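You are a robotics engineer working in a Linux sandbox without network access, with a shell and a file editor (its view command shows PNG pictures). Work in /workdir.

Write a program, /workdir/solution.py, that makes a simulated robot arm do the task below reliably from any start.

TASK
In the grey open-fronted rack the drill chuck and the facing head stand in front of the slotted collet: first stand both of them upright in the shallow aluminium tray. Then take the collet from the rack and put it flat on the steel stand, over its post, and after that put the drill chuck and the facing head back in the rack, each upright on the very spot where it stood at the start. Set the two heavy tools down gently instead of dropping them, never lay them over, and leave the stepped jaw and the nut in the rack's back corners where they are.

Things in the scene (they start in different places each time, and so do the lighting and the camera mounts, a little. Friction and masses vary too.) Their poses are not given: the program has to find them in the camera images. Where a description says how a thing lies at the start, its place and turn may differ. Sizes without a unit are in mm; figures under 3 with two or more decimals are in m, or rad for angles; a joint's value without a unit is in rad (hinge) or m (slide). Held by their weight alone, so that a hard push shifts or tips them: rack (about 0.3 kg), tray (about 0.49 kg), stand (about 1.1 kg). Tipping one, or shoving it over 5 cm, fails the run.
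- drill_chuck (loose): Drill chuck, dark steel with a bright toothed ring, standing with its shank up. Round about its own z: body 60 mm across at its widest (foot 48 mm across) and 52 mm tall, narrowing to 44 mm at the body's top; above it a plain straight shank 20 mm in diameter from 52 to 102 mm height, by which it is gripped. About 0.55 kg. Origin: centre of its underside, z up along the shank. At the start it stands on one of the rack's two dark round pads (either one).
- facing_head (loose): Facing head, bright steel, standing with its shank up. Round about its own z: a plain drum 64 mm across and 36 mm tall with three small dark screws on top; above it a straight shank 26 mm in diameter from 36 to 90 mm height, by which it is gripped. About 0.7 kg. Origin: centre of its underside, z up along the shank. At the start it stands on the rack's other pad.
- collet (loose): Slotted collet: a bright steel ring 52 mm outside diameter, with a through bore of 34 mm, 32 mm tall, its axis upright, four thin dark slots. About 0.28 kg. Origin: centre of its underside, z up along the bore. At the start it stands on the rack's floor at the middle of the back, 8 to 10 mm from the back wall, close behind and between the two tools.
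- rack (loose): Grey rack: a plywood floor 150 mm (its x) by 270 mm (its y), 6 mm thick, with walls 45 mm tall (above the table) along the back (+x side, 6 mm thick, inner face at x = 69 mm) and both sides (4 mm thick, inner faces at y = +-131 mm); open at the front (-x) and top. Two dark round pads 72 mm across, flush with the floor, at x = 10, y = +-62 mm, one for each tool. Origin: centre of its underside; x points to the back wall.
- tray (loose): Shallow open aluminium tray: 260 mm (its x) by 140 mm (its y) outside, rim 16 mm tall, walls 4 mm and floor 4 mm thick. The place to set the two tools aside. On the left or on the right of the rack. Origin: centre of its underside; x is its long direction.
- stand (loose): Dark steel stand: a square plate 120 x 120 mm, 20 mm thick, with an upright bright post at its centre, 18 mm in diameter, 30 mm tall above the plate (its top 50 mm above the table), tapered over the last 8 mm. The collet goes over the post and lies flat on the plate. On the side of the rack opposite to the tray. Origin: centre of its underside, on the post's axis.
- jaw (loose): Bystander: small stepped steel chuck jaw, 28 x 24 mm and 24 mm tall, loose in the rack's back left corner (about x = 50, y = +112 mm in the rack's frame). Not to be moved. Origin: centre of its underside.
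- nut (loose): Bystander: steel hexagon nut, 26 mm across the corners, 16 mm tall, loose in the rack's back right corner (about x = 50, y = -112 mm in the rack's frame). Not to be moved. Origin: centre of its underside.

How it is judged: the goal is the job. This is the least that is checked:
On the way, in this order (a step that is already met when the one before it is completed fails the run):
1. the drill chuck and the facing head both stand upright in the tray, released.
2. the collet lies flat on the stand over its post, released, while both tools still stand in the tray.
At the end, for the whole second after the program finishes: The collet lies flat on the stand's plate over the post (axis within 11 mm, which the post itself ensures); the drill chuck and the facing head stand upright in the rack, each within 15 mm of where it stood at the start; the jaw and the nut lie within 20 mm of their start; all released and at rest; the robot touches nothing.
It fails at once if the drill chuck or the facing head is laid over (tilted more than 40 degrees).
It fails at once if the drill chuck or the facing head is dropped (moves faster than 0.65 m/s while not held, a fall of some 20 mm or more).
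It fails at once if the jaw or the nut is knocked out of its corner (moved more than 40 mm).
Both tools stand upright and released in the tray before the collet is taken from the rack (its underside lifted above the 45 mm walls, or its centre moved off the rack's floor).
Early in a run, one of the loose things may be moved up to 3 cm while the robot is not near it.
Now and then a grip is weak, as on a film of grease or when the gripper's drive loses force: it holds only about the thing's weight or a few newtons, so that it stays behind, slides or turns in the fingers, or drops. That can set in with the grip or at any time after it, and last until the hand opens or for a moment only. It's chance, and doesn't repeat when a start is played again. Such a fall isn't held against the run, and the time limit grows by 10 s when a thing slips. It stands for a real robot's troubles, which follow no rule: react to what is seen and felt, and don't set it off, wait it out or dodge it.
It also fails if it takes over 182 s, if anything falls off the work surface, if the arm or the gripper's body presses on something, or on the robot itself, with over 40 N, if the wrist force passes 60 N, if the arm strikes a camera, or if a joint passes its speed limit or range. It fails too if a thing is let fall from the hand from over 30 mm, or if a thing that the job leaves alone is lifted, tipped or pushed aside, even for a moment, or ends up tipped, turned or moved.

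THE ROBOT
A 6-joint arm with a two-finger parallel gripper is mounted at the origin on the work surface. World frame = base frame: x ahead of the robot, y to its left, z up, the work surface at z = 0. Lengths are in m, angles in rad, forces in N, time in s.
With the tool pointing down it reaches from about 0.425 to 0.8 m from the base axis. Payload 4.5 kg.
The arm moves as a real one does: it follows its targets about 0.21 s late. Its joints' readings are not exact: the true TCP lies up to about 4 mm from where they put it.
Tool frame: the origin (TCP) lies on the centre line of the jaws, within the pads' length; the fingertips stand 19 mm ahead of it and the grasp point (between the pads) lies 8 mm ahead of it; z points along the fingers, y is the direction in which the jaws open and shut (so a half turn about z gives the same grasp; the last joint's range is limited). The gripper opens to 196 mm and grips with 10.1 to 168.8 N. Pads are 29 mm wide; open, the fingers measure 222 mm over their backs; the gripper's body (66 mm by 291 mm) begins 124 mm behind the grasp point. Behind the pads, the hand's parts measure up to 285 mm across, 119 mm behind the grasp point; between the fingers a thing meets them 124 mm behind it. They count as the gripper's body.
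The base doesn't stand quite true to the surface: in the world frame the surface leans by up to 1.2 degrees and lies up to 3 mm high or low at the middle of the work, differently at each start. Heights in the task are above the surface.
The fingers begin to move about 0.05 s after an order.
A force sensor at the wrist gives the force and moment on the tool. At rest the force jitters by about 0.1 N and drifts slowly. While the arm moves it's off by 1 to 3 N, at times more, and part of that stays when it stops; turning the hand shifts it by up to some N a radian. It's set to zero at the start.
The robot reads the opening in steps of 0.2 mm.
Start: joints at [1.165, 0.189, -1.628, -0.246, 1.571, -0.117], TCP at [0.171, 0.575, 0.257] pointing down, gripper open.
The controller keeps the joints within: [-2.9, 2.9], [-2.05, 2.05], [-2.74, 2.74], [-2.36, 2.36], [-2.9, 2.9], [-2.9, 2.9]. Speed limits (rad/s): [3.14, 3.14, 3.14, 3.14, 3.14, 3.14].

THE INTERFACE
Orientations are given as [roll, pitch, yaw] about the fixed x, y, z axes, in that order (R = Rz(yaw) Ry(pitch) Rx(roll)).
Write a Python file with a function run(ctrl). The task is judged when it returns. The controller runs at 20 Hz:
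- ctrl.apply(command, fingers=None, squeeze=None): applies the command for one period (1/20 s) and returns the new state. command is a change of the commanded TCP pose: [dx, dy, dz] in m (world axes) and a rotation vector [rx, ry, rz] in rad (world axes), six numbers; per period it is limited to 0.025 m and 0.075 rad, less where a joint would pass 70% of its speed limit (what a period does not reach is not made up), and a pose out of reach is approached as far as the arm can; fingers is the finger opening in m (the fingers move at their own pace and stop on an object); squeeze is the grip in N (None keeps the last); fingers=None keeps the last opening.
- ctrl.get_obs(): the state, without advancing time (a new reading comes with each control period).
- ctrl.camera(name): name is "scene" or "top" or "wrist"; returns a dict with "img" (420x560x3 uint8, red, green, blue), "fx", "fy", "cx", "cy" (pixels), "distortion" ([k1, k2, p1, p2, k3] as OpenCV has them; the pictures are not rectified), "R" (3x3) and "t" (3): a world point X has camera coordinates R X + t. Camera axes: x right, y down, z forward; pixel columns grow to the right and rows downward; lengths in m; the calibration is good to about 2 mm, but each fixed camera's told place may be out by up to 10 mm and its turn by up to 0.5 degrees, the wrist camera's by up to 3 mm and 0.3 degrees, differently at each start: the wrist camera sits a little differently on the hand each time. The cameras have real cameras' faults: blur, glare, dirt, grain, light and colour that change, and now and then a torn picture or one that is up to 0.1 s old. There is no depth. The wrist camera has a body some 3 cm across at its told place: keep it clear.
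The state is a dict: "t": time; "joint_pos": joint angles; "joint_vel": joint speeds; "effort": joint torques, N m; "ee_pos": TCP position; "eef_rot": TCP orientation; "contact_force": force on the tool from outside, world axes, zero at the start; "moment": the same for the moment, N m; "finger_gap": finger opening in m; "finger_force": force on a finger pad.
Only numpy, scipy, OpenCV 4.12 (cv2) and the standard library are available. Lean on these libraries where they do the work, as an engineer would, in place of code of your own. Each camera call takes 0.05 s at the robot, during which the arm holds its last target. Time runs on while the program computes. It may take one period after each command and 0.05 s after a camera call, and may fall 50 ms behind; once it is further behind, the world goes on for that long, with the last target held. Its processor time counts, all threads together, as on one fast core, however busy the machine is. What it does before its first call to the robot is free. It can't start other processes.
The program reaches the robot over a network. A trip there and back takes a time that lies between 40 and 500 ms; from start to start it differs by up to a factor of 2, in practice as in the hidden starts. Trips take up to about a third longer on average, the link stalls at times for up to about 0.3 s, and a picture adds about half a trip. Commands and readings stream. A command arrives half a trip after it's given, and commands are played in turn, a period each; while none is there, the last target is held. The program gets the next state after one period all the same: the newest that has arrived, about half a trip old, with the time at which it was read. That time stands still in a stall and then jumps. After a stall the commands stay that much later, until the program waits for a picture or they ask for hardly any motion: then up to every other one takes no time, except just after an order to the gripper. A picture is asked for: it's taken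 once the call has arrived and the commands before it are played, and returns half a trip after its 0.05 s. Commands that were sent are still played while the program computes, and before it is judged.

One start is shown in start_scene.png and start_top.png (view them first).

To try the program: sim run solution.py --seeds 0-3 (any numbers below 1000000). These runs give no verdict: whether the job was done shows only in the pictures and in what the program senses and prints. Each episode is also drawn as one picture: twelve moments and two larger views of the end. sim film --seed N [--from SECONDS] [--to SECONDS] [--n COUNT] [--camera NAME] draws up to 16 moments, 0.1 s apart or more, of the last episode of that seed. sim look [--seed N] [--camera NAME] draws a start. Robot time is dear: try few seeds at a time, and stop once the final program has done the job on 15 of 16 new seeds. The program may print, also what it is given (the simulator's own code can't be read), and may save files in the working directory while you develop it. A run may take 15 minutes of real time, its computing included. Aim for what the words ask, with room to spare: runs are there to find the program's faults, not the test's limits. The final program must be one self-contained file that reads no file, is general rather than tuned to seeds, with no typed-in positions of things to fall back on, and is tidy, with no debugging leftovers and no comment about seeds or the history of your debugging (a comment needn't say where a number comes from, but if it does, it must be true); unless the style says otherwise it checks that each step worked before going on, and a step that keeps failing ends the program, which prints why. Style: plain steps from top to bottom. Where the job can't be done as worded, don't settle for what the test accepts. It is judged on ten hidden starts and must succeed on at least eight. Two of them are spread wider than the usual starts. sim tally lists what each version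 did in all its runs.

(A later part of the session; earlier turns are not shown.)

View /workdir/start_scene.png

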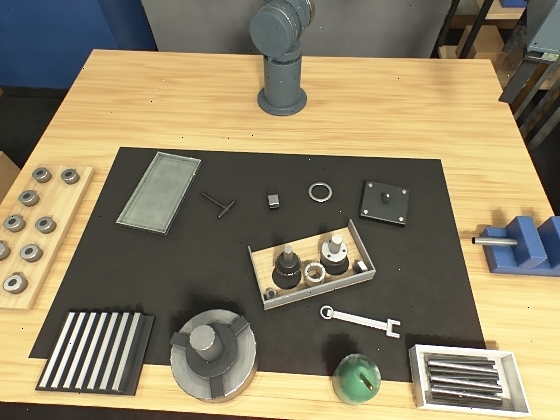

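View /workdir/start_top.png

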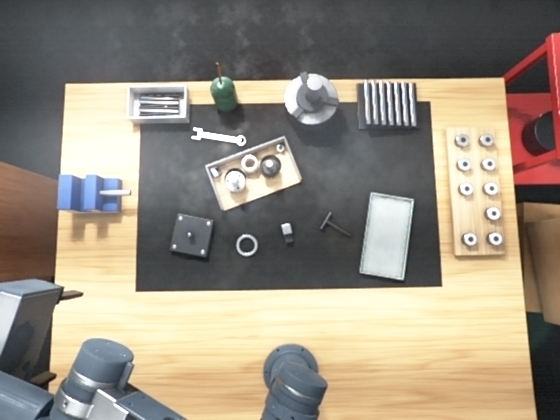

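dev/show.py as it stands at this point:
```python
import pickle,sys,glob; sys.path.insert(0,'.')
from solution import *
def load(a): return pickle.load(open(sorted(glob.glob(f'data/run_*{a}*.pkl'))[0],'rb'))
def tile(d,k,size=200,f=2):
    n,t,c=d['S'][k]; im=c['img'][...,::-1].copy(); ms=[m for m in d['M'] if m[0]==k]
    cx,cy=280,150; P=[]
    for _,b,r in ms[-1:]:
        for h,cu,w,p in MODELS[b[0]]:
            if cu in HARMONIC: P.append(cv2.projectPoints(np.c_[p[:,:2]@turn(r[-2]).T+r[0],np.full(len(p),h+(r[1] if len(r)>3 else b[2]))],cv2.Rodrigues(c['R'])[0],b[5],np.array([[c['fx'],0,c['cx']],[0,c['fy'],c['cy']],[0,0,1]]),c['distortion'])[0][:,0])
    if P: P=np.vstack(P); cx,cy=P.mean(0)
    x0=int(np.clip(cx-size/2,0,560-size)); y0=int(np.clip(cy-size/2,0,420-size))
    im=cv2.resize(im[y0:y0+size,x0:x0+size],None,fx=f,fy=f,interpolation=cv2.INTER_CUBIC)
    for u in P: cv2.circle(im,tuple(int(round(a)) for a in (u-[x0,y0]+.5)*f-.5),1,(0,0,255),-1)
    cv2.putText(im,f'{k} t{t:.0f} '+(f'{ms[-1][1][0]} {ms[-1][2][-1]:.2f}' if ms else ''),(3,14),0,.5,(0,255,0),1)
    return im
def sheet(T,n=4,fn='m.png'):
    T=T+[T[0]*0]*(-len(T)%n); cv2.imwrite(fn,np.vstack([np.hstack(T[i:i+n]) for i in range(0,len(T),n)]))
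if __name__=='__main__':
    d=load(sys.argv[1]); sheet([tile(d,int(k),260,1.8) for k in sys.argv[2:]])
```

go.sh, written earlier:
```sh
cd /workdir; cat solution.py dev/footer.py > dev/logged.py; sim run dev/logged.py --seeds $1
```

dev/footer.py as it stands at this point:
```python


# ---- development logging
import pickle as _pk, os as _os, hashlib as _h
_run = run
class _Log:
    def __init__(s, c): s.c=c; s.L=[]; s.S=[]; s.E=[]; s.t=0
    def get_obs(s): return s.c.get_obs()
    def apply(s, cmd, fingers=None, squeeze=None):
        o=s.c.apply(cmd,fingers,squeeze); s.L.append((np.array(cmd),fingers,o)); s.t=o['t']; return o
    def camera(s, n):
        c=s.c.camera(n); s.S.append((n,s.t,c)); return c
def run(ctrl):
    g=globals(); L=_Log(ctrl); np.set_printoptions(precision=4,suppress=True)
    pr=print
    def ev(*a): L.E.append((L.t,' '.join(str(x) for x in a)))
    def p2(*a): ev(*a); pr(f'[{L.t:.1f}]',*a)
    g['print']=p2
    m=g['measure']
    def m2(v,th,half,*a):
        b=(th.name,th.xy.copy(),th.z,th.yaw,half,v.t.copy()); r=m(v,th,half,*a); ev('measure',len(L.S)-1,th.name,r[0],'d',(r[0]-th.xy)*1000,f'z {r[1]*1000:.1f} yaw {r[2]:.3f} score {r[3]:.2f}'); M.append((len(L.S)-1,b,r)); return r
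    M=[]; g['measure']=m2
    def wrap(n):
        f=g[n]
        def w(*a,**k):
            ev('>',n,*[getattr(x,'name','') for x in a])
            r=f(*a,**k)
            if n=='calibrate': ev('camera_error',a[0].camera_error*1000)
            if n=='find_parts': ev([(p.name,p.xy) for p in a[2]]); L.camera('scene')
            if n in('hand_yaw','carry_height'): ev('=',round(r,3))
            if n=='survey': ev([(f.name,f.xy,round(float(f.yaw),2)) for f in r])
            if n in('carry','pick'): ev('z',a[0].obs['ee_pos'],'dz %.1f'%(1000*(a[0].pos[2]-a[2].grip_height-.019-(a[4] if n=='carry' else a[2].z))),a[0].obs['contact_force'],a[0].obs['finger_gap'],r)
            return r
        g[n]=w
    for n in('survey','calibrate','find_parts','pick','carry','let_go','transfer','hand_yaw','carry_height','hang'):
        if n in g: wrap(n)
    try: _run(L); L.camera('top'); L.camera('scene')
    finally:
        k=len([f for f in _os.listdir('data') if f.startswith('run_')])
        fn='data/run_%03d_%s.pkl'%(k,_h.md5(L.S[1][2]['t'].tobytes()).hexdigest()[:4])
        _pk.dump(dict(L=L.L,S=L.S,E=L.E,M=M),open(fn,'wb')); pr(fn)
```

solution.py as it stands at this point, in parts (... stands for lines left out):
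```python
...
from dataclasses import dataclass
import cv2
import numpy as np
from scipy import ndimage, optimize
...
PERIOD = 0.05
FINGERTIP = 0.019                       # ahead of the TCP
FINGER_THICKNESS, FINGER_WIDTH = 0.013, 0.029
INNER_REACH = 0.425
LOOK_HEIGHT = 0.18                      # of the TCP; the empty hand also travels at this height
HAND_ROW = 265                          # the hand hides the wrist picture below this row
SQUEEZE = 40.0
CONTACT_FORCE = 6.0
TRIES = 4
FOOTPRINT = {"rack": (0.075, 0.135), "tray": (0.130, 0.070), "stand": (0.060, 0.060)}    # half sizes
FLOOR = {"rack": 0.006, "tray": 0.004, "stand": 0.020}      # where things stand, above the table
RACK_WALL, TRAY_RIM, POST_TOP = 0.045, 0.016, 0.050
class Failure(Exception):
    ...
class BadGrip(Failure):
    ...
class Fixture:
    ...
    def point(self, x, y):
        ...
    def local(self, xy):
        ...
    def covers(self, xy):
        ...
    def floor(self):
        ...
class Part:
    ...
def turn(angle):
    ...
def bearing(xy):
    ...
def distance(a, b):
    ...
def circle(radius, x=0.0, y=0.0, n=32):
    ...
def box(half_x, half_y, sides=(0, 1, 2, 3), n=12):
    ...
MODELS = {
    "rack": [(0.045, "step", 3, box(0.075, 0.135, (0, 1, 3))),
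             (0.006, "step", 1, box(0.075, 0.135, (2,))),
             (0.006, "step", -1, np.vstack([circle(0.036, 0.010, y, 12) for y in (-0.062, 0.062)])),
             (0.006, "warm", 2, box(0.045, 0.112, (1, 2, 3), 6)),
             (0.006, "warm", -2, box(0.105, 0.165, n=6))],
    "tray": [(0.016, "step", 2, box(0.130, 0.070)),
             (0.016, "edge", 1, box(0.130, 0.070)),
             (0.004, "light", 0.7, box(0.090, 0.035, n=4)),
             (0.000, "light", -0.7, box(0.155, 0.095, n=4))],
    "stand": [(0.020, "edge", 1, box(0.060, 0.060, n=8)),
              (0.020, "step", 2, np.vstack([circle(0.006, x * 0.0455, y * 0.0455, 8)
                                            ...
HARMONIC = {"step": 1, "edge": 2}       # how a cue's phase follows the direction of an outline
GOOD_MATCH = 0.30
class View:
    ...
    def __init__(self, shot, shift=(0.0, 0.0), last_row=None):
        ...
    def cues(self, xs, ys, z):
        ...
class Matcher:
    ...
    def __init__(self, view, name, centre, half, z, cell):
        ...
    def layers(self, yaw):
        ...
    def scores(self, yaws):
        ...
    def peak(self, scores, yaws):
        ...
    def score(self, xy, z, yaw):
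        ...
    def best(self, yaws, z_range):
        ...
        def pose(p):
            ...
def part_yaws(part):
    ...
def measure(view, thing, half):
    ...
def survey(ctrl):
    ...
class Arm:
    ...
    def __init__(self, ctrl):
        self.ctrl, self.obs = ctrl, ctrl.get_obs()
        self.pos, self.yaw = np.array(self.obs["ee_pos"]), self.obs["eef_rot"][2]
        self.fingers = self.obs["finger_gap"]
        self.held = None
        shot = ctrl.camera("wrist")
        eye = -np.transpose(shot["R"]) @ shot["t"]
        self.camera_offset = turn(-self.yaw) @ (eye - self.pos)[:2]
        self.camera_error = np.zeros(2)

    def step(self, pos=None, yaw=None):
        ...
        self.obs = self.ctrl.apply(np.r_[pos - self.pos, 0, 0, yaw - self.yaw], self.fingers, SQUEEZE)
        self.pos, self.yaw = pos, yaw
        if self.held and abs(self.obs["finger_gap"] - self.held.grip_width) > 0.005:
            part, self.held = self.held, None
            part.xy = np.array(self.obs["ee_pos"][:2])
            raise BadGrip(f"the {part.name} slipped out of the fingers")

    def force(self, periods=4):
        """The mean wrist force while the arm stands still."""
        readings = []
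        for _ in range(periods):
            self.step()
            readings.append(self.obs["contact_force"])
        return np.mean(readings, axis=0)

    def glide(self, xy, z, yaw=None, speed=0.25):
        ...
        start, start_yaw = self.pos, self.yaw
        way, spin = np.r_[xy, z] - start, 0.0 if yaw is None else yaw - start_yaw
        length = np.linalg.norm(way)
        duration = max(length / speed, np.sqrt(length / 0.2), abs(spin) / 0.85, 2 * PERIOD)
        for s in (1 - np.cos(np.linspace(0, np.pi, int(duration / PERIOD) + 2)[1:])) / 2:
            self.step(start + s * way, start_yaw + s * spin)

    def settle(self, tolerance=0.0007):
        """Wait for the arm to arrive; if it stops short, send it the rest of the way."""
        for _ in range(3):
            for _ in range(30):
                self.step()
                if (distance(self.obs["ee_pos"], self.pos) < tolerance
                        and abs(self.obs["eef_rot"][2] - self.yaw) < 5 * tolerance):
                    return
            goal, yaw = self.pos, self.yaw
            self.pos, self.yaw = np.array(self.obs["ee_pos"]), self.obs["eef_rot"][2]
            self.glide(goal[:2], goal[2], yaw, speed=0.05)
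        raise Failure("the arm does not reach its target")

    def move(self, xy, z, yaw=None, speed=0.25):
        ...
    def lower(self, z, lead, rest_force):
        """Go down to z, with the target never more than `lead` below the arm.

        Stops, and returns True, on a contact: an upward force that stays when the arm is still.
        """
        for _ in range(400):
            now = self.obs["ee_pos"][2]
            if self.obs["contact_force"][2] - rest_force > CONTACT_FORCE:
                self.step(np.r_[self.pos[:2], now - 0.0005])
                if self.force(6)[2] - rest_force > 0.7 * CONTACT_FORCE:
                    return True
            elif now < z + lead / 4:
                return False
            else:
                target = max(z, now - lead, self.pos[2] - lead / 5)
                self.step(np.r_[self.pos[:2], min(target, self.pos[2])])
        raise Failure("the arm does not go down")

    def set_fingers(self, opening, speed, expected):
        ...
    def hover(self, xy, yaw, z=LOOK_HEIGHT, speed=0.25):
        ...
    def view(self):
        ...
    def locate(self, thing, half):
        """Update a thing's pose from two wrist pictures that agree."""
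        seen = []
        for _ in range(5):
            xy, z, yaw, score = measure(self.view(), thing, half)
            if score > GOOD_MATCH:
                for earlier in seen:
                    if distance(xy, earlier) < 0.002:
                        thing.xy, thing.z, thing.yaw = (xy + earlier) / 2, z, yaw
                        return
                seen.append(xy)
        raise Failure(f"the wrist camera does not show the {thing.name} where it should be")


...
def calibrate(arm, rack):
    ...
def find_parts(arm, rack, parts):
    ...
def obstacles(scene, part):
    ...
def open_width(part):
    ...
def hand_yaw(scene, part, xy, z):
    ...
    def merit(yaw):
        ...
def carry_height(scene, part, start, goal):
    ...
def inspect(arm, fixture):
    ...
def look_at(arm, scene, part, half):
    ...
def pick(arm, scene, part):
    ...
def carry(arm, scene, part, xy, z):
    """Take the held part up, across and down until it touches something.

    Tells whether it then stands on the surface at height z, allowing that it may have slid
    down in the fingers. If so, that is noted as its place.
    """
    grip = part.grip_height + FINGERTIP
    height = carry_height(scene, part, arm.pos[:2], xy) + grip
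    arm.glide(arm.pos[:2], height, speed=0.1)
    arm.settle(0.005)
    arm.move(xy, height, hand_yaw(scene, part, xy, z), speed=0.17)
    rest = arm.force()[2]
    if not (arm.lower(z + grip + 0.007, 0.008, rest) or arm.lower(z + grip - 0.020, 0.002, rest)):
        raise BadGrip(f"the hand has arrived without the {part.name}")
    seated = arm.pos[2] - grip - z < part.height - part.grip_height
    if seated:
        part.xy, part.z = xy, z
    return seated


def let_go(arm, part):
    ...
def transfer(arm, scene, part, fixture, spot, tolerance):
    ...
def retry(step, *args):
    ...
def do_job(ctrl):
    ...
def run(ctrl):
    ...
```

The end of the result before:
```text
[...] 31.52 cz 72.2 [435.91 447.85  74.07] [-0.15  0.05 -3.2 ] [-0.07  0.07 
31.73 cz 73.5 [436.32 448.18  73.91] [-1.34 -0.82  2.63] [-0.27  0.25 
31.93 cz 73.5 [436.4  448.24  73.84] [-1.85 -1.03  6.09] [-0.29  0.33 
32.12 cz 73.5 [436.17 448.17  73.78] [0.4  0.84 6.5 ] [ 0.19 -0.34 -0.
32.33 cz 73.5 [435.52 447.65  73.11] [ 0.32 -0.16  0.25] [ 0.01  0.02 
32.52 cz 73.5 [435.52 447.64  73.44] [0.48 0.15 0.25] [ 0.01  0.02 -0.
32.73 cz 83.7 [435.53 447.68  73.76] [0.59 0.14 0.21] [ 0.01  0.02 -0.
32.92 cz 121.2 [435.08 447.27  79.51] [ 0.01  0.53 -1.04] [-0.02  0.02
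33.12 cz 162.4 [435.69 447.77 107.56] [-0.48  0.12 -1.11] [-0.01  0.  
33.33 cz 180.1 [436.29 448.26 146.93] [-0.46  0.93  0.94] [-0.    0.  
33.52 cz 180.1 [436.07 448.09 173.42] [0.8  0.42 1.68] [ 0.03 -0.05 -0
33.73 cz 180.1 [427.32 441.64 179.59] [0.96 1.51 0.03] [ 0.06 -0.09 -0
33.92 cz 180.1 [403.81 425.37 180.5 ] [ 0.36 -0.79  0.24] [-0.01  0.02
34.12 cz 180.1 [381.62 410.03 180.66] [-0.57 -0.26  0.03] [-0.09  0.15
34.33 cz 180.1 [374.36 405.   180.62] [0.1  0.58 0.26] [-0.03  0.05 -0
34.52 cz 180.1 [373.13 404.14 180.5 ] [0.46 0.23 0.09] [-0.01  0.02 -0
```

```bash
cd /workdir; python3 - <<'E'
import sys; sys.path.insert(0,'dev')
from show import *
np.set_printoptions(precision=2,suppress=True)
for a in range(5,18):
    d=load('%03d_'%a)
    P=np.array([o['ee_pos'] for c,f,o in d['L']]); U=np.array([c[:3] for c,f,o in d['L']]); C=P[0]+np.cumsum(U,0)
    F=np.array([np.linalg.norm(o['contact_force']) for c,f,o in d['L']])
    still=np.convolve(np.abs(U).sum(1)>0,np.ones(14))[:len(U)]==0
    E=(P-C)[still&(F<2)]*1000
    run=np.convolve(np.abs(U).sum(1)>0,np.ones(30))[:len(U)]==0
    print(a,P[0]*1000,np.median(E[:30],0),np.median(E[-30:],0),'30-still',[round(d['L'][i][2]['t']) for i in np.where(run[1:]&~run[:-1])[0]])
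E
```

```text
5 [170.81 575.06 257.39] [0.07 0.04 0.14] [0.08 0.08 0.12] 30-still []
6 [170.7  574.78 256.71] [0.16 0.37 0.78] [0.16 0.34 0.79] 30-still [6]
7 [170.68 574.79 256.71] [0.17 0.38 0.79] [0.2  0.36 0.8 ] 30-still [6]
8 [170.7  574.79 256.99] [0.17 0.38 0.51] [0.11 0.38 0.51] 30-still [21, 39, 61, 81, 100]
9 [170.72 574.78 256.73] [0.15 0.39 0.77] [0.19 0.31 0.78] 30-still [6]
10 [170.69 574.79 256.72] [0.17 0.36 0.78] [0.15 0.3  0.79] 30-still [6]
11 [170.7  574.79 257.02] [0.16 0.37 0.48] [0.16 0.34 0.47] 30-still [22, 42, 66, 86, 107]
12 [170.7  574.78 257.01] [0.15 0.39 0.49] [0.15 0.36 0.48] 30-still [23, 43, 67, 72, 88, 109]
13 [170.82 575.06 257.4 ] [0.05 0.03 0.11] [0.04 0.06 0.1 ] 30-still []
14 [170.81 575.06 257.41] [0.09 0.08 0.12] [0.06 0.09 0.09] 30-still []
15 [170.81 575.07 257.42] [0.07 0.   0.1 ] [0.05 0.06 0.1 ] 30-still []
16 [170.71 574.78 256.72] [0.16 0.38 0.79] [0.23 0.27 0.8 ] 30-still [6]
17 [170.81 575.06 257.42] [ 0.05 -0.02  0.09] [0.06 0.05 0.09] 30-still []
```

```bash
cd /workdir; python3 - <<'E'
s=open('solution.py').read()
def rep(a,b):
    global s
    assert s.count(a)==1,a
    s=s.replace(a,b)
rep("tolerance=0.0007","tolerance=0.001")
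rep('''            self.pos, self.yaw = np.array(self.obs["ee_pos"]), self.obs["eef_rot"][2]
            self.glide(goal''','''            self.resync()
            self.glide(goal''')
rep('''    def force(self''','''    def resync(self):
        """With the arm at rest and unloaded, its reading is the pose that it is commanded to."""
        self.pos, self.yaw = np.array(self.obs["ee_pos"]), self.obs["eef_rot"][2]

    def force(self''')
rep('''        self.pos, self.yaw = np.array(self.obs["ee_pos"]), self.obs["eef_rot"][2]
        self.fingers =''','''        self.resync()
        self.fingers =''')
rep('''(xy + earlier) / 2, z, yaw
''','''(xy + earlier) / 2, z, yaw
                        self.step()
                        self.resync()
''')
rep("elif now < z + lead / 4:","elif now < z + 0.0015:")
rep("now - 0.0005","now - 0.0007")
rep("z + grip + 0.007, 0.008","z + grip + 0.006, 0.008")
rep('''With the arm at rest and unloaded, its reading is the pose that it is commanded to.''','''Take the reading of the resting arm as its commanded pose.''')
open('solution.py','w').write(s)
E
cat solution.py; awk 'length>105' solution.py
```

```text
"""Clear two tools out of a rack, put the collet on its stand, and put the tools back.

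The fixed cameras find the rack, the tray and the stand roughly; the wrist camera measures
each thing from above just before it is used, and again afterwards as a check. All of it is
done by matching outlines of known size. Things are set down by feel. Units: m, rad, N, s.
"""
from dataclasses import dataclass

import cv2
import numpy as np
from scipy import ndimage, optimize

cv2.setNumThreads(1)

PERIOD = 0.05
FINGERTIP = 0.019                       # ahead of the TCP
FINGER_THICKNESS, FINGER_WIDTH = 0.013, 0.029
INNER_REACH = 0.425
LOOK_HEIGHT = 0.18                      # of the TCP; the empty hand also travels at this height
HAND_ROW = 265                          # the hand hides the wrist picture below this row
SQUEEZE = 40.0
CONTACT_FORCE = 6.0
TRIES = 4

FOOTPRINT = {"rack": (0.075, 0.135), "tray": (0.130, 0.070), "stand": (0.060, 0.060)}    # half sizes
FLOOR = {"rack": 0.006, "tray": 0.004, "stand": 0.020}      # where things stand, above the table
RACK_WALL, TRAY_RIM, POST_TOP = 0.045, 0.016, 0.050


class Failure(Exception):
    """A step did not work."""


class BadGrip(Failure):
    """The hand does not hold the part, so it is safe to open it."""


@dataclass
class Fixture:
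    name: str
    xy: np.ndarray
    yaw: float
    z: float = 0.0

    def point(self, x, y):
        return self.xy + turn(self.yaw) @ [x, y]

    def local(self, xy):
        return (xy - self.xy) @ turn(self.yaw)

    def covers(self, xy):
        return (np.abs(self.local(xy)) < FOOTPRINT[self.name]).all(axis=-1)

    @property
    def floor(self):
        return self.z + FLOOR[self.name]


@dataclass
class Part:
    name: str
    radius: float                       # at its widest
    height: float
    grip_width: float
    grip_height: float                  # of the fingertips above its underside
    xy: np.ndarray = None
    z: float = 0.0                      # of its underside
    yaw: float = 0.0


def turn(angle):
    c, s = np.cos(angle), np.sin(angle)
    return np.array([[c, -s], [s, c]])


def bearing(xy):
    return np.arctan2(xy[1], xy[0])


def distance(a, b):
    return np.linalg.norm(np.subtract(a, b), axis=-1)


# ------------------------------------------------------------------ seeing

def circle(radius, x=0.0, y=0.0, n=32):
    """Points (x, y, angle of the outward normal) on a circle."""
    a = np.arange(n) * 2 * np.pi / n
    return np.c_[x + radius * np.cos(a), y + radius * np.sin(a), a]


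def box(half_x, half_y, sides=(0, 1, 2, 3), n=12):
    """Points (x, y, angle of the outward normal) on a rectangle's +x, +y, -x, -y sides."""
    s, one = np.linspace(-0.92, 0.92, n), np.ones(n)
    lines = [(one, s), (s, one), (-one, s), (s, -one)]
    return np.vstack([np.c_[half_x * lines[k][0], half_y * lines[k][1], one * k * np.pi / 2]
                      for k in sides])


# How each thing looks from above: layers of (height, cue, weight, points). See View.cues.
MODELS = {
    "rack": [(0.045, "step", 3, box(0.075, 0.135, (0, 1, 3))),
             (0.006, "step", 1, box(0.075, 0.135, (2,))),
             (0.006, "step", -1, np.vstack([circle(0.036, 0.010, y, 12) for y in (-0.062, 0.062)])),
             (0.006, "warm", 2, box(0.045, 0.112, (1, 2, 3), 6)),
             (0.006, "warm", -2, box(0.105, 0.165, n=6))],
    "tray": [(0.016, "step", 2, box(0.130, 0.070)),
             (0.016, "edge", 1, box(0.130, 0.070)),
             (0.004, "light", 0.7, box(0.090, 0.035, n=4)),
             (0.000, "light", -0.7, box(0.155, 0.095, n=4))],
    "stand": [(0.020, "edge", 1, box(0.060, 0.060, n=8)),
              (0.020, "step", 2, np.vstack([circle(0.006, x * 0.0455, y * 0.0455, 8)
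                                            for x in (-1, 1) for y in (-1, 1)]))],
    "drill chuck": [(0.102, "step", 2, circle(0.010)),
                    (0.052, "edge", 1, circle(0.022)),
                    (0.025, "edge", 1, circle(0.030)),
                    (0.102, "light", 0.5, circle(0.005, n=6)),
                    (0.052, "light", -0.5, circle(0.018, n=12))],
    "facing head": [(0.090, "edge", 1, circle(0.013)),
                    (0.036, "edge", 1.5, circle(0.032)),
                    (0.036, "step", -2, np.vstack([circle(0.004, x, y, 8)
                                                   for x, y, _ in circle(0.0235, n=3)]))],
    "collet": [(0.032, "step", 2, circle(0.0247)),
               (0.032, "step", -2, circle(0.0175)),
               (0.032, "light", 0.5, circle(0.0215, n=12))],
}
HARMONIC = {"step": 1, "edge": 2}       # how a cue's phase follows the direction of an outline
GOOD_MATCH = 0.30


class View:
    """One picture with its calibration; `shift` corrects the camera's place."""

    def __init__(self, shot, shift=(0.0, 0.0), last_row=None):
        self.img = shot["img"].astype(np.float32)
        self.K = np.array([[shot["fx"], 0, shot["cx"]], [0, shot["fy"], shot["cy"]], [0, 0, 1]])
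        self.distortion = np.array(shot["distortion"])
        self.R = np.array(shot["R"])
        self.t = np.array(shot["t"]) - self.R[:, :2] @ shift
        self.last_row = last_row or self.img.shape[0] - 1

    def cues(self, xs, ys, z):
        """Maps, on the level plane at height z, that depend little on the lighting.

        step: direction from light to dark in blue (in which wood is dark and steel is light);
        edge: doubled direction of any edge; light: bright steel; warm: the colour of wood.
        Directions are complex numbers. Rows are y, columns x.
        """
        grid_to_ray = np.c_[(xs[1] - xs[0]) * self.R[:, :2], self.R @ [xs[0], ys[0], z] + self.t]
        u, v = cv2.initUndistortRectifyMap(self.K, self.distortion, np.linalg.inv(grid_to_ray),
                                           np.eye(3), (len(xs), len(ys)), cv2.CV_32FC1)
        valid = (u > 1) & (u < self.img.shape[1] - 2) & (v > 1) & (v < self.last_row - 1)
        seen = valid if valid.any() else ~valid
        plan = cv2.remap(self.img, u, v, cv2.INTER_LINEAR, borderMode=cv2.BORDER_REPLICATE)
        plan = cv2.GaussianBlur(plan, (0, 0), 0.7)
        grad = cv2.Sobel(plan, -1, 1, 0, scale=1 / 8) + 1j * cv2.Sobel(plan, -1, 0, 1, scale=1 / 8)
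        power = np.mean(np.abs(grad) ** 2, axis=2)
        noise = max(1.5, 2.0 * np.sqrt(np.median(power[seen]))) ** 2
        red, blue = plan[..., 0], plan[..., 2]
        dark, bright = np.percentile(blue[seen], (5, 98))
        warm = (red - blue) / (red + blue + 30)
        near = np.ones((3, 3), np.uint8)
        cues = {"step": -grad[..., 2] / np.sqrt(cv2.dilate(np.abs(grad[..., 2]) ** 2, near) + 2 * noise),
                "edge": np.mean(grad ** 2, axis=2) / (cv2.dilate(power, near) + noise),
                "light": np.clip(2 * (blue - dark) / (bright - dark + 1) - 1, -1, 1),
                "warm": np.clip((warm - np.percentile(warm[seen], 30)) / 0.12, 0, 1)}
        return {name: (cue * valid).astype(np.complex64) for name, cue in cues.items()}


class Matcher:
    """Scores the poses of one model, standing at height z, in a window of one view."""

    def __init__(self, view, name, centre, half, z, cell):
        self.model, self.cell = MODELS[name], cell
        self.pad = int(max(np.hypot(p[:, 0], p[:, 1]).max() for *_, p in self.model) / cell) + 2
        n = np.ceil(np.broadcast_to(half, 2) / cell).astype(int) + self.pad
        xs, ys = (centre[k] + cell * np.arange(-n[k], n[k] + 1) for k in (0, 1))
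        self.corner = np.array([xs[0], ys[0]])
        self.eye, self.z = -view.R.T @ view.t, z
        self.xy = np.stack(np.meshgrid(xs[self.pad:-self.pad], ys[self.pad:-self.pad]), axis=-1)
        self.cues = {h: view.cues(xs, ys, z + h) for h in {layer[0] for layer in self.model}}

    def layers(self, yaw):
        total = sum(abs(layer[2]) for layer in self.model)
        for height, cue, weight, points in self.model:
            phase = np.exp(-1j * HARMONIC.get(cue, 0) * (points[:, 2] + yaw))
            gains = (phase * weight / len(points) / total).astype(np.complex64)
            yield height, self.cues[height][cue], points[:, :2] @ turn(yaw).T / self.cell, gains

    def scores(self, yaws):
        """The score of every yaw and every place in the window."""
        rows, cols = self.xy.shape[:2]
        scores = np.zeros((len(yaws), rows, cols), np.complex64)
        for score, yaw in zip(scores, yaws):
            for _, cue, offsets, gains in self.layers(yaw):
                for (i, j), gain in zip(np.rint(offsets).astype(int) + self.pad, gains):
                    score += gain * cue[j:j + rows, i:i + cols]
        return scores.real

    def peak(self, scores, yaws):
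        k, j, i = np.unravel_index(scores.argmax(), scores.shape)
        return self.xy[j, i], yaws[k], scores[k, j, i]

    def score(self, xy, z, yaw):
        """The score of any one pose. What is higher than the maps' plane looks larger on it."""
        below_eye = (self.eye[:2] - self.corner) / self.cell
        total = 0.0
        for height, cue, offsets, gains in self.layers(yaw):
            scale = (self.eye[2] - self.z - height) / (self.eye[2] - z - height)
            at = below_eye + scale * ((xy - self.eye[:2]) / self.cell + offsets)
            total += (gains * ndimage.map_coordinates(cue, at.T[::-1], order=1)).real.sum()
        return total

    def best(self, yaws, z_range):
        """The best place, height (within `z_range`), yaw and score, between the grid's points."""
        xy, yaw, _ = self.peak(self.scores(yaws), yaws)

        def pose(p):
            return xy + p[:2] * self.cell, self.z + z_range * np.tanh(p[2] / 3), yaw + 0.02 * p[3]

        fit = optimize.minimize(lambda p: -self.score(*pose(p)), np.zeros(4), method="Nelder-Mead",
                                options={"initial_simplex": np.eye(5, 4), "xatol": 0.05, "maxfev": 250})
        return *pose(fit.x), -fit.fun


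def part_yaws(part):
    """The yaws to try: only the facing head, with its three screws, does not look round."""
    return np.radians(np.arange(0, 120, 6)) if part.name == "facing head" else [0.0]


def measure(view, thing, half):
    """Place, height, yaw and score of a thing within `half` of where it is thought to be."""
    if isinstance(thing, Part):
        return Matcher(view, thing.name, thing.xy, half, thing.z, 0.001).best(part_yaws(thing), 0.0)
    yaws = thing.yaw + np.radians(np.arange(-16, 17, 2))
    return Matcher(view, thing.name, thing.xy, half, thing.z, 0.0015).best(yaws, 0.02)


def survey(ctrl):
    """Find the rack, the tray and the stand roughly, with the two fixed cameras."""
    views = [View(ctrl.camera(name)) for name in ("top", "scene")]
    found = []
    for name, span, cell in (("rack", 76, 0.004), ("tray", 90, 0.004), ("stand", 45, 0.003)):
        yaws = np.radians(np.arange(-span, span, 4))
        top, scene = (Matcher(view, name, (0.55, 0.0), (0.30, 0.60), 0.0, cell) for view in views)
        slack = 2 * int(0.02 / cell) + 1            # the two cameras may disagree by this much
        scores = top.scores(yaws) + 0.5 * ndimage.maximum_filter(scene.scores(yaws), (3, slack, slack))
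        for other in found:
            scores[:, distance(top.xy, other.xy) < 0.12] = -1
        xy, yaw, score = top.peak(scores, yaws)
        if score < 1.3 * GOOD_MATCH:
            raise Failure(f"the fixed cameras do not show the {name}")
        found.append(Fixture(name, xy, yaw))
    return found


# ------------------------------------------------------------------ moving

class Arm:
    """The arm with its hand pointing down; `pos` and `yaw` are the commanded pose."""

    def __init__(self, ctrl):
        self.ctrl, self.obs = ctrl, ctrl.get_obs()
        self.resync()
        self.fingers = self.obs["finger_gap"]
        self.held = None
        shot = ctrl.camera("wrist")
        eye = -np.transpose(shot["R"]) @ shot["t"]
        self.camera_offset = turn(-self.yaw) @ (eye - self.pos)[:2]
        self.camera_error = np.zeros(2)

    def step(self, pos=None, yaw=None):
        """One period. Notices at once when a held thing has gone."""
        pos = self.pos if pos is None else np.array(pos)
        yaw = self.yaw if yaw is None else yaw
        self.obs = self.ctrl.apply(np.r_[pos - self.pos, 0, 0, yaw - self.yaw], self.fingers, SQUEEZE)
        self.pos, self.yaw = pos, yaw
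        if self.held and abs(self.obs["finger_gap"] - self.held.grip_width) > 0.005:
            part, self.held = self.held, None
            part.xy = np.array(self.obs["ee_pos"][:2])
            raise BadGrip(f"the {part.name} slipped out of the fingers")

    def resync(self):
        """Take the reading of the resting arm as its commanded pose."""
        self.pos, self.yaw = np.array(self.obs["ee_pos"]), self.obs["eef_rot"][2]

    def force(self, periods=4):
        """The mean wrist force while the arm stands still."""
        readings = []
        for _ in range(periods):
            self.step()
            readings.append(self.obs["contact_force"])
        return np.mean(readings, axis=0)

    def glide(self, xy, z, yaw=None, speed=0.25):
        """Send a smooth straight move; the arm is still on its way when this returns."""
        start, start_yaw = self.pos, self.yaw
        way, spin = np.r_[xy, z] - start, 0.0 if yaw is None else yaw - start_yaw
        length = np.linalg.norm(way)
        duration = max(length / speed, np.sqrt(length / 0.2), abs(spin) / 0.85, 2 * PERIOD)
        for s in (1 - np.cos(np.linspace(0, np.pi, int(duration / PERIOD) + 2)[1:])) / 2:
            self.step(start + s * way, start_yaw + s * spin)

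    def settle(self, tolerance=0.001):
        """Wait for the arm to arrive; if it stops short, send it the rest of the way."""
        for _ in range(3):
            for _ in range(30):
                self.step()
                if (distance(self.obs["ee_pos"], self.pos) < tolerance
                        and abs(self.obs["eef_rot"][2] - self.yaw) < 5 * tolerance):
                    return
            goal, yaw = self.pos, self.yaw
            self.resync()
            self.glide(goal[:2], goal[2], yaw, speed=0.05)
        raise Failure("the arm does not reach its target")

    def move(self, xy, z, yaw=None, speed=0.25):
        self.glide(xy, z, yaw, speed)
        self.settle()

    def lower(self, z, lead, rest_force):
        """Go down to z, with the target never more than `lead` below the arm.

        Stops, and returns True, on a contact: an upward force that stays when the arm is still.
        """
        for _ in range(400):
            now = self.obs["ee_pos"][2]
            if self.obs["contact_force"][2] - rest_force > CONTACT_FORCE:
                self.step(np.r_[self.pos[:2], now - 0.0007])
                if self.force(6)[2] - rest_force > 0.7 * CONTACT_FORCE:
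                    return True
            elif now < z + 0.0015:
                return False
            else:
                target = max(z, now - lead, self.pos[2] - lead / 5)
                self.step(np.r_[self.pos[:2], min(target, self.pos[2])])
        raise Failure("the arm does not go down")

    def set_fingers(self, opening, speed, expected):
        """Move the fingers gently towards an opening; tells if they come to the expected one."""
        n = int(abs(opening - self.fingers) / speed / PERIOD) + 2
        for self.fingers in np.linspace(self.fingers, opening, n)[1:]:
            self.step()
        gaps = []
        for _ in range(30):
            self.step()
            gaps.append(self.obs["finger_gap"])
            if len(gaps) >= 3 and np.allclose(gaps[-3:], expected, atol=0.003):
                return True
        return False

    def hover(self, xy, yaw, z=LOOK_HEIGHT, speed=0.25):
        """Bring the wrist camera above xy, as nearly as the arm's reach allows."""
        tcp = xy - turn(yaw) @ self.camera_offset
        self.move(tcp * max(1.0, INNER_REACH / np.linalg.norm(tcp)), z, yaw, speed)

    def view(self):
        return View(self.ctrl.camera("wrist"), turn(self.yaw) @ self.camera_error, HAND_ROW)

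    def locate(self, thing, half):
        """Update a thing's pose from two wrist pictures that agree."""
        seen = []
        for _ in range(5):
            xy, z, yaw, score = measure(self.view(), thing, half)
            if score > GOOD_MATCH:
                for earlier in seen:
                    if distance(xy, earlier) < 0.002:
                        thing.xy, thing.z, thing.yaw = (xy + earlier) / 2, z, yaw
                        self.step()
                        self.resync()
                        return
                seen.append(xy)
        raise Failure(f"the wrist camera does not show the {thing.name} where it should be")


# ------------------------------------------------------------------ the steps

def calibrate(arm, rack):
    """Find the wrist camera's mounting error: it makes the rack seem to move as the hand turns."""
    arm.camera_error = np.zeros(2)
    rows, places = [], []
    for swing in (1.1, -1.1, 0.0):
        arm.hover(rack.xy, bearing(rack.xy) + swing)
        arm.locate(rack, 0.05)
        rows.append(np.c_[np.eye(2), -turn(arm.yaw)])
        places.append(rack.xy)
    A, b = np.vstack(rows), np.concatenate(places)
    solution = np.linalg.lstsq(A, b, rcond=None)[0]
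    if np.abs(A @ solution - b).max() > 0.002:
        raise Failure("the views of the rack do not agree")
    rack.xy, arm.camera_error = solution[:2], solution[2:]


def find_parts(arm, rack, parts):
    """Find the tools and the collet, anywhere on the rack's floor."""
    views = [arm.view() for _ in range(3)]
    for k, part in enumerate(parts):
        part.z, yaws = rack.floor, part_yaws(part)
        matchers = [Matcher(view, part.name, rack.xy, 0.13, part.z, 0.0012) for view in views]
        scores = np.mean([matcher.scores(yaws) for matcher in matchers], axis=0)
        grid = matchers[0].xy
        scores[:, ~rack.covers(grid)] = -1
        for other in parts[:k]:
            scores[:, distance(grid, other.xy) < 0.045] = -1
        part.xy, _, score = matchers[0].peak(scores, yaws)
        if score < GOOD_MATCH:
            raise Failure(f"the {part.name} is not in the rack")


def obstacles(scene, part):
    """What stands in the way of a part or the fingers, as discs (x, y, radius, top)."""
    rack, tray, stand, parts = scene
    discs = [(*p.xy, p.radius, p.z + p.height) for p in parts if p is not part]
    discs += [(*rack.point(x, y), 0.003, rack.z + RACK_WALL) for x, y, _ in box(0.072, 0.133, (0, 1, 3), 40)]
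    discs += [(*rack.point(0.050, y), 0.019, rack.z + 0.030) for y in (-0.112, 0.112)]
    discs += [(*tray.point(x, y), 0.002, tray.z + TRAY_RIM) for x, y, _ in box(0.128, 0.068, n=40)]
    discs += [(*stand.xy, 0.009, stand.z + POST_TOP)]
    return np.array(discs)


def open_width(part):
    return part.grip_width + 0.022


def hand_yaw(scene, part, xy, z):
    """A yaw that leaves the open fingers room, and keeps the wide hand above the rack if it can."""
    rack = scene[0]
    best = rack.yaw if rack.covers(xy) else bearing(xy)
    discs = obstacles(scene, part)
    discs = discs[discs[:, 3] > z + part.grip_height - 0.008]
    middle = (0.0, (open_width(part) + FINGER_THICKNESS) / 2)
    half_size = (FINGER_WIDTH / 2, FINGER_THICKNESS / 2)

    def merit(yaw):
        local = np.abs((discs[:, :2] - xy) @ turn(yaw))
        room = np.linalg.norm(np.maximum(np.abs(local - middle) - half_size, 0), axis=1) - discs[:, 2]
        return min(room.min(), 0.014) - 0.002 * abs(yaw - best)

    return max(bearing(xy) + np.radians(np.arange(-90, 91, 3)), key=merit)


def carry_height(scene, part, start, goal):
    """The height of a part's underside that clears everything on the straight way to the goal."""
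    discs = obstacles(scene, part)
    way = np.linspace(start, goal, 60)
    room = distance(way[:, None], discs[:, :2]).min(axis=0) - discs[:, 2] - part.radius
    return discs[room < 0.008, 3].max(initial=part.z + 0.030) + 0.025


def inspect(arm, fixture):
    """Measure a fixture from above."""
    arm.hover(fixture.xy, bearing(fixture.xy))
    arm.locate(fixture, 0.06)


def look_at(arm, scene, part, half):
    """Measure a part from above. If its place or its height was not the expected one, look again."""
    expected = part.xy
    arm.hover(part.xy, bearing(part.xy))
    arm.locate(part, half)
    fixtures = sorted(scene[:3], key=lambda fixture: distance(fixture.xy, part.xy))
    z = next((fixture.floor for fixture in fixtures if fixture.covers(part.xy)), fixtures[0].z)
    if distance(part.xy, expected) > 0.012 or abs(z - part.z) > 0.003:
        part.z = z
        arm.hover(part.xy, bearing(part.xy))
        arm.locate(part, 0.04)


def pick(arm, scene, part):
    """Come down round a part and close the fingers on it."""
    arm.fingers = open_width(part)
    arm.glide(part.xy, 0.155, hand_yaw(scene, part, part.xy, part.z))
    arm.glide(part.xy, part.z + max(part.height, RACK_WALL) + FINGERTIP + 0.010)
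    arm.settle(0.0015)
    if arm.lower(part.z + part.grip_height + FINGERTIP, 0.009, arm.force()[2]):
        raise BadGrip(f"the fingers met something on the way to the {part.name}")
    arm.settle()
    if not arm.set_fingers(part.grip_width - 0.010, 0.05, expected=part.grip_width):
        raise BadGrip(f"the fingers did not close on the {part.name}")
    arm.fingers, arm.held = 0.0, part


def carry(arm, scene, part, xy, z):
    """Take the held part up, across and down until it touches something.

    Tells whether it then stands on the surface at height z, allowing that it may have slid
    down in the fingers. If so, that is noted as its place.
    """
    grip = part.grip_height + FINGERTIP
    height = carry_height(scene, part, arm.pos[:2], xy) + grip
    arm.glide(arm.pos[:2], height, speed=0.1)
    arm.settle(0.005)
    arm.move(xy, height, hand_yaw(scene, part, xy, z), speed=0.17)
    rest = arm.force()[2]
    if not (arm.lower(z + grip + 0.006, 0.008, rest) or arm.lower(z + grip - 0.020, 0.002, rest)):
        raise BadGrip(f"the hand has arrived without the {part.name}")
    seated = arm.pos[2] - grip - z < part.height - part.grip_height
    if seated:
        part.xy, part.z = xy, z
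    return seated


def let_go(arm, part):
    """Open the fingers and take the hand straight up."""
    arm.held, arm.fingers = None, arm.obs["finger_gap"]
    if not arm.set_fingers(open_width(part), 0.08, expected=open_width(part)):
        raise Failure("the fingers do not open")
    arm.glide(arm.pos[:2], LOOK_HEIGHT, speed=0.15)


def transfer(arm, scene, part, fixture, spot, tolerance):
    """Put a part on a spot of a fixture, and see that it stands there."""
    look_at(arm, scene, part, 0.04)
    for _ in range(TRIES):
        goal, slipped = fixture.point(*spot), False
        try:
            pick(arm, scene, part)
            if not carry(arm, scene, part, goal, fixture.floor):
                print(f"The {part.name} does not seat on the {fixture.name}; taking it back.")
                if not carry(arm, scene, part, part.xy, part.z):
                    raise Failure(f"the {part.name} cannot be set down")
        except BadGrip as trouble:
            print(f"Trying again: {trouble}.")
            slipped = True
        let_go(arm, part)
        look_at(arm, scene, part, 0.11 if slipped else 0.04)
        if distance(part.xy, goal) < tolerance:
            return
        if not slipped:
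            inspect(arm, fixture)
    raise Failure(f"the {part.name} is still not in its place after {TRIES} tries")


def retry(step, *args):
    for _ in range(2):
        try:
            return step(*args)
        except Failure as trouble:
            print(f"Trying again: {trouble}.")
    return step(*args)


def do_job(ctrl):
    arm = Arm(ctrl)
    chuck = Part("drill chuck", radius=0.030, height=0.102, grip_width=0.020, grip_height=0.066)
    head = Part("facing head", radius=0.032, height=0.090, grip_width=0.026, grip_height=0.054)
    collet = Part("collet", radius=0.026, height=0.032, grip_width=0.052, grip_height=0.012)
    parts = [head, chuck, collet]

    # 1. Find everything, and note where the tools stand.
    rack, tray, stand = retry(survey, ctrl)
    scene = (rack, tray, stand, parts)
    retry(calibrate, arm, rack)
    retry(find_parts, arm, rack, parts)
    tools = sorted([chuck, head], key=lambda tool: distance(tool.xy, tray.xy))
    homes = [rack.local(tool.xy) for tool in tools]

    # 2. Stand the tools in the tray: the nearer one first, at the far end.
    retry(inspect, arm, tray)
    spots = sorted([(-0.05, 0), (0.05, 0)], key=lambda spot: -distance(tray.point(*spot), rack.xy))
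    for tool, spot in zip(tools, spots):
        transfer(arm, scene, tool, tray, spot, tolerance=0.015)

    # 3. Put the collet over the post.
    retry(inspect, arm, stand)
    transfer(arm, scene, collet, stand, (0, 0), tolerance=0.010)

    # 4. Put the tools back, the last one out first.
    retry(inspect, arm, rack)
    for tool, home in zip(tools[::-1], homes[::-1]):
        transfer(arm, scene, tool, rack, home, tolerance=0.006)


def run(ctrl):
    try:
        do_job(ctrl)
        print("Done.")
    except Failure as trouble:
        print(f"Stopped: {trouble}.")
    discs += [(*rack.point(x, y), 0.003, rack.z + RACK_WALL) for x, y, _ in box(0.072, 0.133, (0, 1, 3), 40)]
```

```bash
cd /workdir; python3 - <<'E'
s=open('solution.py').read()
def rep(a,b):
    global s
    assert s.count(a)==1,a
    s=s.replace(a,b)
rep('''def turn(angle):''','''@dataclass
class Scene:
    rack: Fixture
    tray: Fixture
    stand: Fixture
    parts: list

    def floor_at(self, xy):
        """The height of what a part at xy stands on: a fixture, or else the table near one."""
        fixtures = sorted([self.rack, self.tray, self.stand], key=lambda f: distance(f.xy, xy))
        return next((f.floor for f in fixtures if f.covers(xy)), fixtures[0].z)


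def turn(angle):''')
rep('''    fixtures = sorted(scene[:3], key=lambda fixture: distance(fixture.xy, part.xy))
    z = next((fixture.floor for fixture in fixtures if fixture.covers(part.xy)), fixtures[0].z)
''','''    z = scene.floor_at(part.xy)
''')
rep('''    rack, tray, stand, parts = scene
    discs = [(*p.xy, p.radius, p.z + p.height) for p in parts if p is not part]
    discs += [(*rack.point(x, y), 0.003, rack.z + RACK_WALL) for x, y, _ in box(0.072, 0.133, (0, 1, 3), 40)]
    discs += [(*rack.point(0.050, y), 0.019, rack.z + 0.030) for y in (-0.112, 0.112)]
''','''    rack, tray, stand = scene.rack, scene.tray, scene.stand
    walls = box(0.072, 0.133, (0, 1, 3), 40)
    discs = [(*p.xy, p.radius, p.z + p.height) for p in scene.parts if p is not part]
    discs += [(*rack.point(x, y), 0.003, rack.z + RACK_WALL) for x, y, _ in walls]
    discs += [(*rack.point(0.050, y), 0.019, rack.z + 0.030) for y in (-0.112, 0.112)]  # jaw, nut
''')
rep('''    rack = scene[0]
    best = rack.yaw if rack.covers(xy) else''','''    best = scene.rack.yaw if scene.rack.covers(xy) else''')
rep("scene = (rack, tray, stand, parts)","scene = Scene(rack, tray, stand, parts)")
rep("def hover(self, xy, yaw, z=LOOK_HEIGHT, speed=0.25):","def hover(self, xy, yaw):")
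rep("np.linalg.norm(tcp)), z, yaw, speed)","np.linalg.norm(tcp)), LOOK_HEIGHT, yaw)")
rep('''def survey(ctrl):''','''def steady_view(ctrl, camera):
    """The median of three pictures from a fixed camera, which removes tears and some grain."""
    shots = [ctrl.camera(camera) for _ in range(3)]
    return View(dict(shots[0], img=np.median([shot["img"] for shot in shots], axis=0)))


def survey(ctrl):''')
rep('[View(ctrl.camera(name)) for name in ("top", "scene")]','[steady_view(ctrl, camera) for camera in ("top", "scene")]')
rep("arm.locate(fixture, 0.06)","arm.locate(fixture, 0.07)")
a=s.index("def carry(arm");b=s.index("def let_go(")
s=s[:a]+'''def set_down(arm, part, z):
    """Lower the held part until it touches something, the last bit very slowly.

    Tells whether that is the surface at height z, allowing that the part may have slid down
    in the fingers.
    """
    level = z + part.grip_height + FINGERTIP
    rest = arm.force()[2]
    if not (arm.lower(level + 0.006, 0.008, rest) or arm.lower(level - 0.020, 0.002, rest)):
        raise BadGrip(f"the hand has arrived without the {part.name}")
    return arm.pos[2] - level < part.height - part.grip_height


def carry(arm, scene, part, xy, z):
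    """Take the held part up, across and down. Tells whether it now stands at xy, z."""
    height = carry_height(scene, part, arm.pos[:2], xy) + part.grip_height + FINGERTIP
    arm.glide(arm.pos[:2], height, speed=0.1)
    arm.settle(0.005)
    if not arm.grips_firmly():
        if set_down(arm, part, scene.floor_at(arm.pos[:2])):
            raise BadGrip(f"the grip on the {part.name} has gone weak")
        raise Failure(f"the {part.name} is held weakly and cannot be set down")
    arm.move(xy, height, hand_yaw(scene, part, xy, z), speed=0.17)
    seated = set_down(arm, part, z)
    if seated:
        part.xy, part.z = xy, z
    return seated


'''+s[b:]
rep('''    def hover(''','''    def grips_firmly(self):
        """Whether the pads' force is, or soon comes, near the ordered one."""
        for _ in range(6):
            if self.obs["finger_force"] > SQUEEZE / 2:
                return True
            self.step()
        return False

    def hover(''')
rep('''    arm.fingers, arm.held = 0.0, part
''','''    arm.fingers, arm.held = 0.0, part
    if not arm.grips_firmly():
        raise BadGrip(f"the grip on the {part.name} is weak")
''')
rep('''def retry(step, *args):
''','''def retry(step, *args):
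    """Try a step that only looks, up to three times."""
''')
open('solution.py','w').write(s)
E
python3 -c "import solution"; md5sum solution.py; sim run solution.py --seeds 300-303
```

```text
ac4016f40d0e840970adade3301fd253  solution.py
seed 300: ran (102.47 s, 1.48 s of it while the program computed)
  peaks (forces smoothed over 0.04 s; joint_speed as a share of its limit): {'wrist_N': 10.28, 'joint_speed': 0.46}
  printed:
    Done.
seed 301: ran (104.17 s, 1.62 s of it while the program computed)
  peaks (forces smoothed over 0.04 s; joint_speed as a share of its limit): {'wrist_N': 10.64, 'joint_speed': 0.47}
  printed:
    Done.
seed 302: ran (104.48 s, 1.63 s of it while the program computed)
  peaks (forces smoothed over 0.04 s; joint_speed as a share of its limit): {'wrist_N': 10.59, 'joint_speed': 0.46}
  printed:
    Done.
seed 303: ran (104.59 s, 1.6 s of it while the program computed)
  peaks (forces smoothed over 0.04 s; joint_speed as a share of its limit): {'wrist_N': 10.7, 'joint_speed': 0.47}
  printed:
    Done.
seed 300 drawn, picture: /workdir/pics/film_23_300.png
seed 301 drawn, picture: /workdir/pics/film_23_301.png
seed 302 drawn, picture: /workdir/pics/film_23_302.png
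seed 303 drawn, picture: /workdir/pics/film_23_303.png
4 run
```

```bash
cd /workdir; sim run solution.py --seeds 304-309
```

```text
seed 304: ran (107.27 s, 1.49 s of it while the program computed)
  peaks (forces smoothed over 0.04 s; joint_speed as a share of its limit): {'wrist_N': 10.88, 'joint_speed': 0.46}
  printed:
    Done.
seed 305: ran (112.71 s, 1.41 s of it while the program computed)
  peaks (forces smoothed over 0.04 s; joint_speed as a share of its limit): {'wrist_N': 28.32, 'joint_speed': 0.46}
  printed:
    Done.
seed 306: ran (108.96 s, 1.45 s of it while the program computed)
  peaks (forces smoothed over 0.04 s; joint_speed as a share of its limit): {'wrist_N': 11.33, 'joint_speed': 0.46}
  printed:
    Trying again: the grip on the collet is weak.
    Done.
seed 307: ran (103.49 s, 1.43 s of it while the program computed)
  peaks (forces smoothed over 0.04 s; joint_speed as a share of its limit): {'wrist_N': 11.95, 'joint_speed': 0.46}
  printed:
    Done.
seed 308: ran (107.25 s, 1.51 s of it while the program computed)
  peaks (forces smoothed over 0.04 s; joint_speed as a share of its limit): {'wrist_N': 11.89, 'joint_speed': 0.46}
  printed:
    Done.
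seed 309: ran (101.64 s, 1.55 s of it while the program computed)
  peaks (forces smoothed over 0.04 s; joint_speed as a share of its limit): {'wrist_N': 11.34, 'joint_speed': 0.46}
  printed:
    Done.
seed 304 drawn, picture: /workdir/pics/film_29_304.png
seed 305 drawn, picture: /workdir/pics/film_29_305.png
seed 306 drawn, picture: /workdir/pics/film_29_306.png
seed 307 drawn, picture: /workdir/pics/film_29_307.png
seed 308 drawn, picture: /workdir/pics/film_29_308.png
seed 309 drawn, picture: /workdir/pics/film_29_309.png
6 run
```

View /workdir/pics/film_29_305.png

```bash
cd /workdir; sed -i "s/L.S\[1\]\[2\]\['t'\]/L.S[1][2]['t']/" dev/footer.py; bash dev/go.sh 305; python3 - <<'E'
import sys; sys.path.insert(0,'dev')
from show import *
d=load('018_')
for c,f,o in d['L']:
    if np.linalg.norm(o['contact_force'])>11: print(o['t'],o['ee_pos'].round(4),o['contact_force'].round(1),o['finger_gap'])
for t,e in d['E']:
    if e.startswith(('z ','camera','=')): print(round(t,1),e)
E
```

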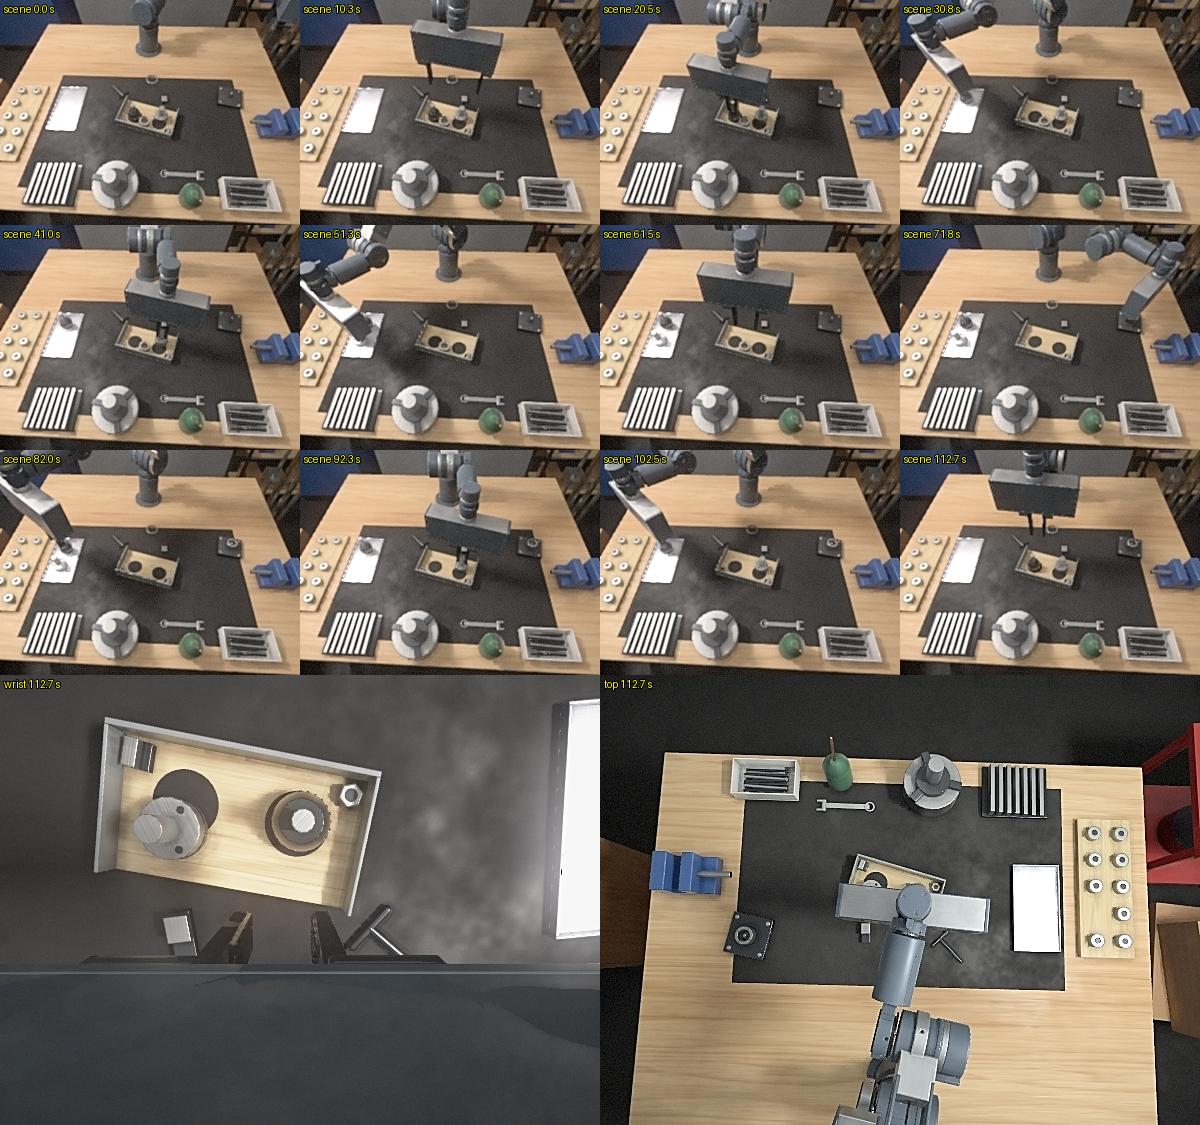

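```text
seed 305: ran (113.43 s, 1.68 s of it while the program computed)
  peaks (forces smoothed over 0.04 s; joint_speed as a share of its limit): {'wrist_N': 27.88, 'joint_speed': 0.46}
  printed:
    [111.8] Done.
    data/run_018_c683.pkl
seed 305 drawn, picture: /workdir/pics/film_30_305.png
1 run
92.9167 [0.5259 0.0898 0.087 ] [-6.  -0.8 17.5] 0.025272
92.9667 [0.5269 0.0899 0.0869] [-8.7 -0.7 25.6] 0.025272
93.0167 [0.5279 0.0899 0.0869] [-8.5 -0.7 29. ] 0.025272
93.0667 [0.528  0.0899 0.0869] [-5.9 -0.5 25.8] 0.025272
93.1167 [0.5278 0.0899 0.087 ] [ 4.4  0.6 10.3] 0.025272
108.8083 [ 0.522  -0.044   0.0963] [-7.   0.1 18.5] 0.019188
108.8583 [ 0.5231 -0.0442  0.0964] [-8.   1.3 25. ] 0.019188
108.9083 [ 0.5239 -0.0444  0.0963] [-8.3  1.2 28.3] 0.019188
108.9583 [ 0.524  -0.0444  0.0963] [-7.5  1.1 26.4] 0.019188
109.0083 [ 0.5235 -0.0443  0.0963] [-6.1  0.7 19.9] 0.019188
109.0583 [ 0.5229 -0.0442  0.0962] [-3.  -0.5 13.2] 0.019188
11.5 camera_error [0.29   2.1844]
16.9 = -0.24
21.2 z [ 0.5217 -0.0429  0.0836] dz 0.0 [-0.7428  1.4938  1.9323] 0.019422 None
21.2 = 0.062
22.1 = -0.744
31.1 z [ 0.4383 -0.4037  0.0749] dz -13.3 [-1.7905  1.5241  6.7431] 0.019188 True
36.5 = -0.25
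40.9 z [0.5233 0.0891 0.0715] dz 0.0 [-1.0364  0.0254  1.4368] 0.025272 None
40.9 = 0.062
41.8 = -0.643
51.9 z [ 0.5383 -0.4036  0.0601] dz -16.2 [-1.6485  1.4511  6.3823] 0.025272 True
61.2 = -0.242
65.8 z [0.5585 0.0106 0.0295] dz -0.0 [-1.0278  0.5677  1.3505] 0.051012 None
65.8 = 0.076
66.9 = 0.856
74.3 z [0.386  0.4447 0.0515] dz -1.3 [-1.2536 -0.9435  8.1146] 0.051012 True
81.9 = -0.64
86.3 z [ 0.5399 -0.4024  0.0757] dz -0.0 [-1.1603  0.3741  1.7269] 0.025272 None
86.3 = 0.063
87.2 = -0.249
93.2 z [0.5266 0.0899 0.087 ] dz 14.8 [ 2.7413 -0.0249  6.9755] 0.025272 True
98.5 = -0.743
102.8 z [ 0.438  -0.4031  0.0877] dz 0.0 [-0.7767  0.5453  1.2532] 0.019188 None
102.8 = 0.063
103.7 = -0.24
109.1 z [ 0.5224 -0.0441  0.0963] dz 12.2 [-0.3734 -0.775   8.4629] 0.019188 True
```

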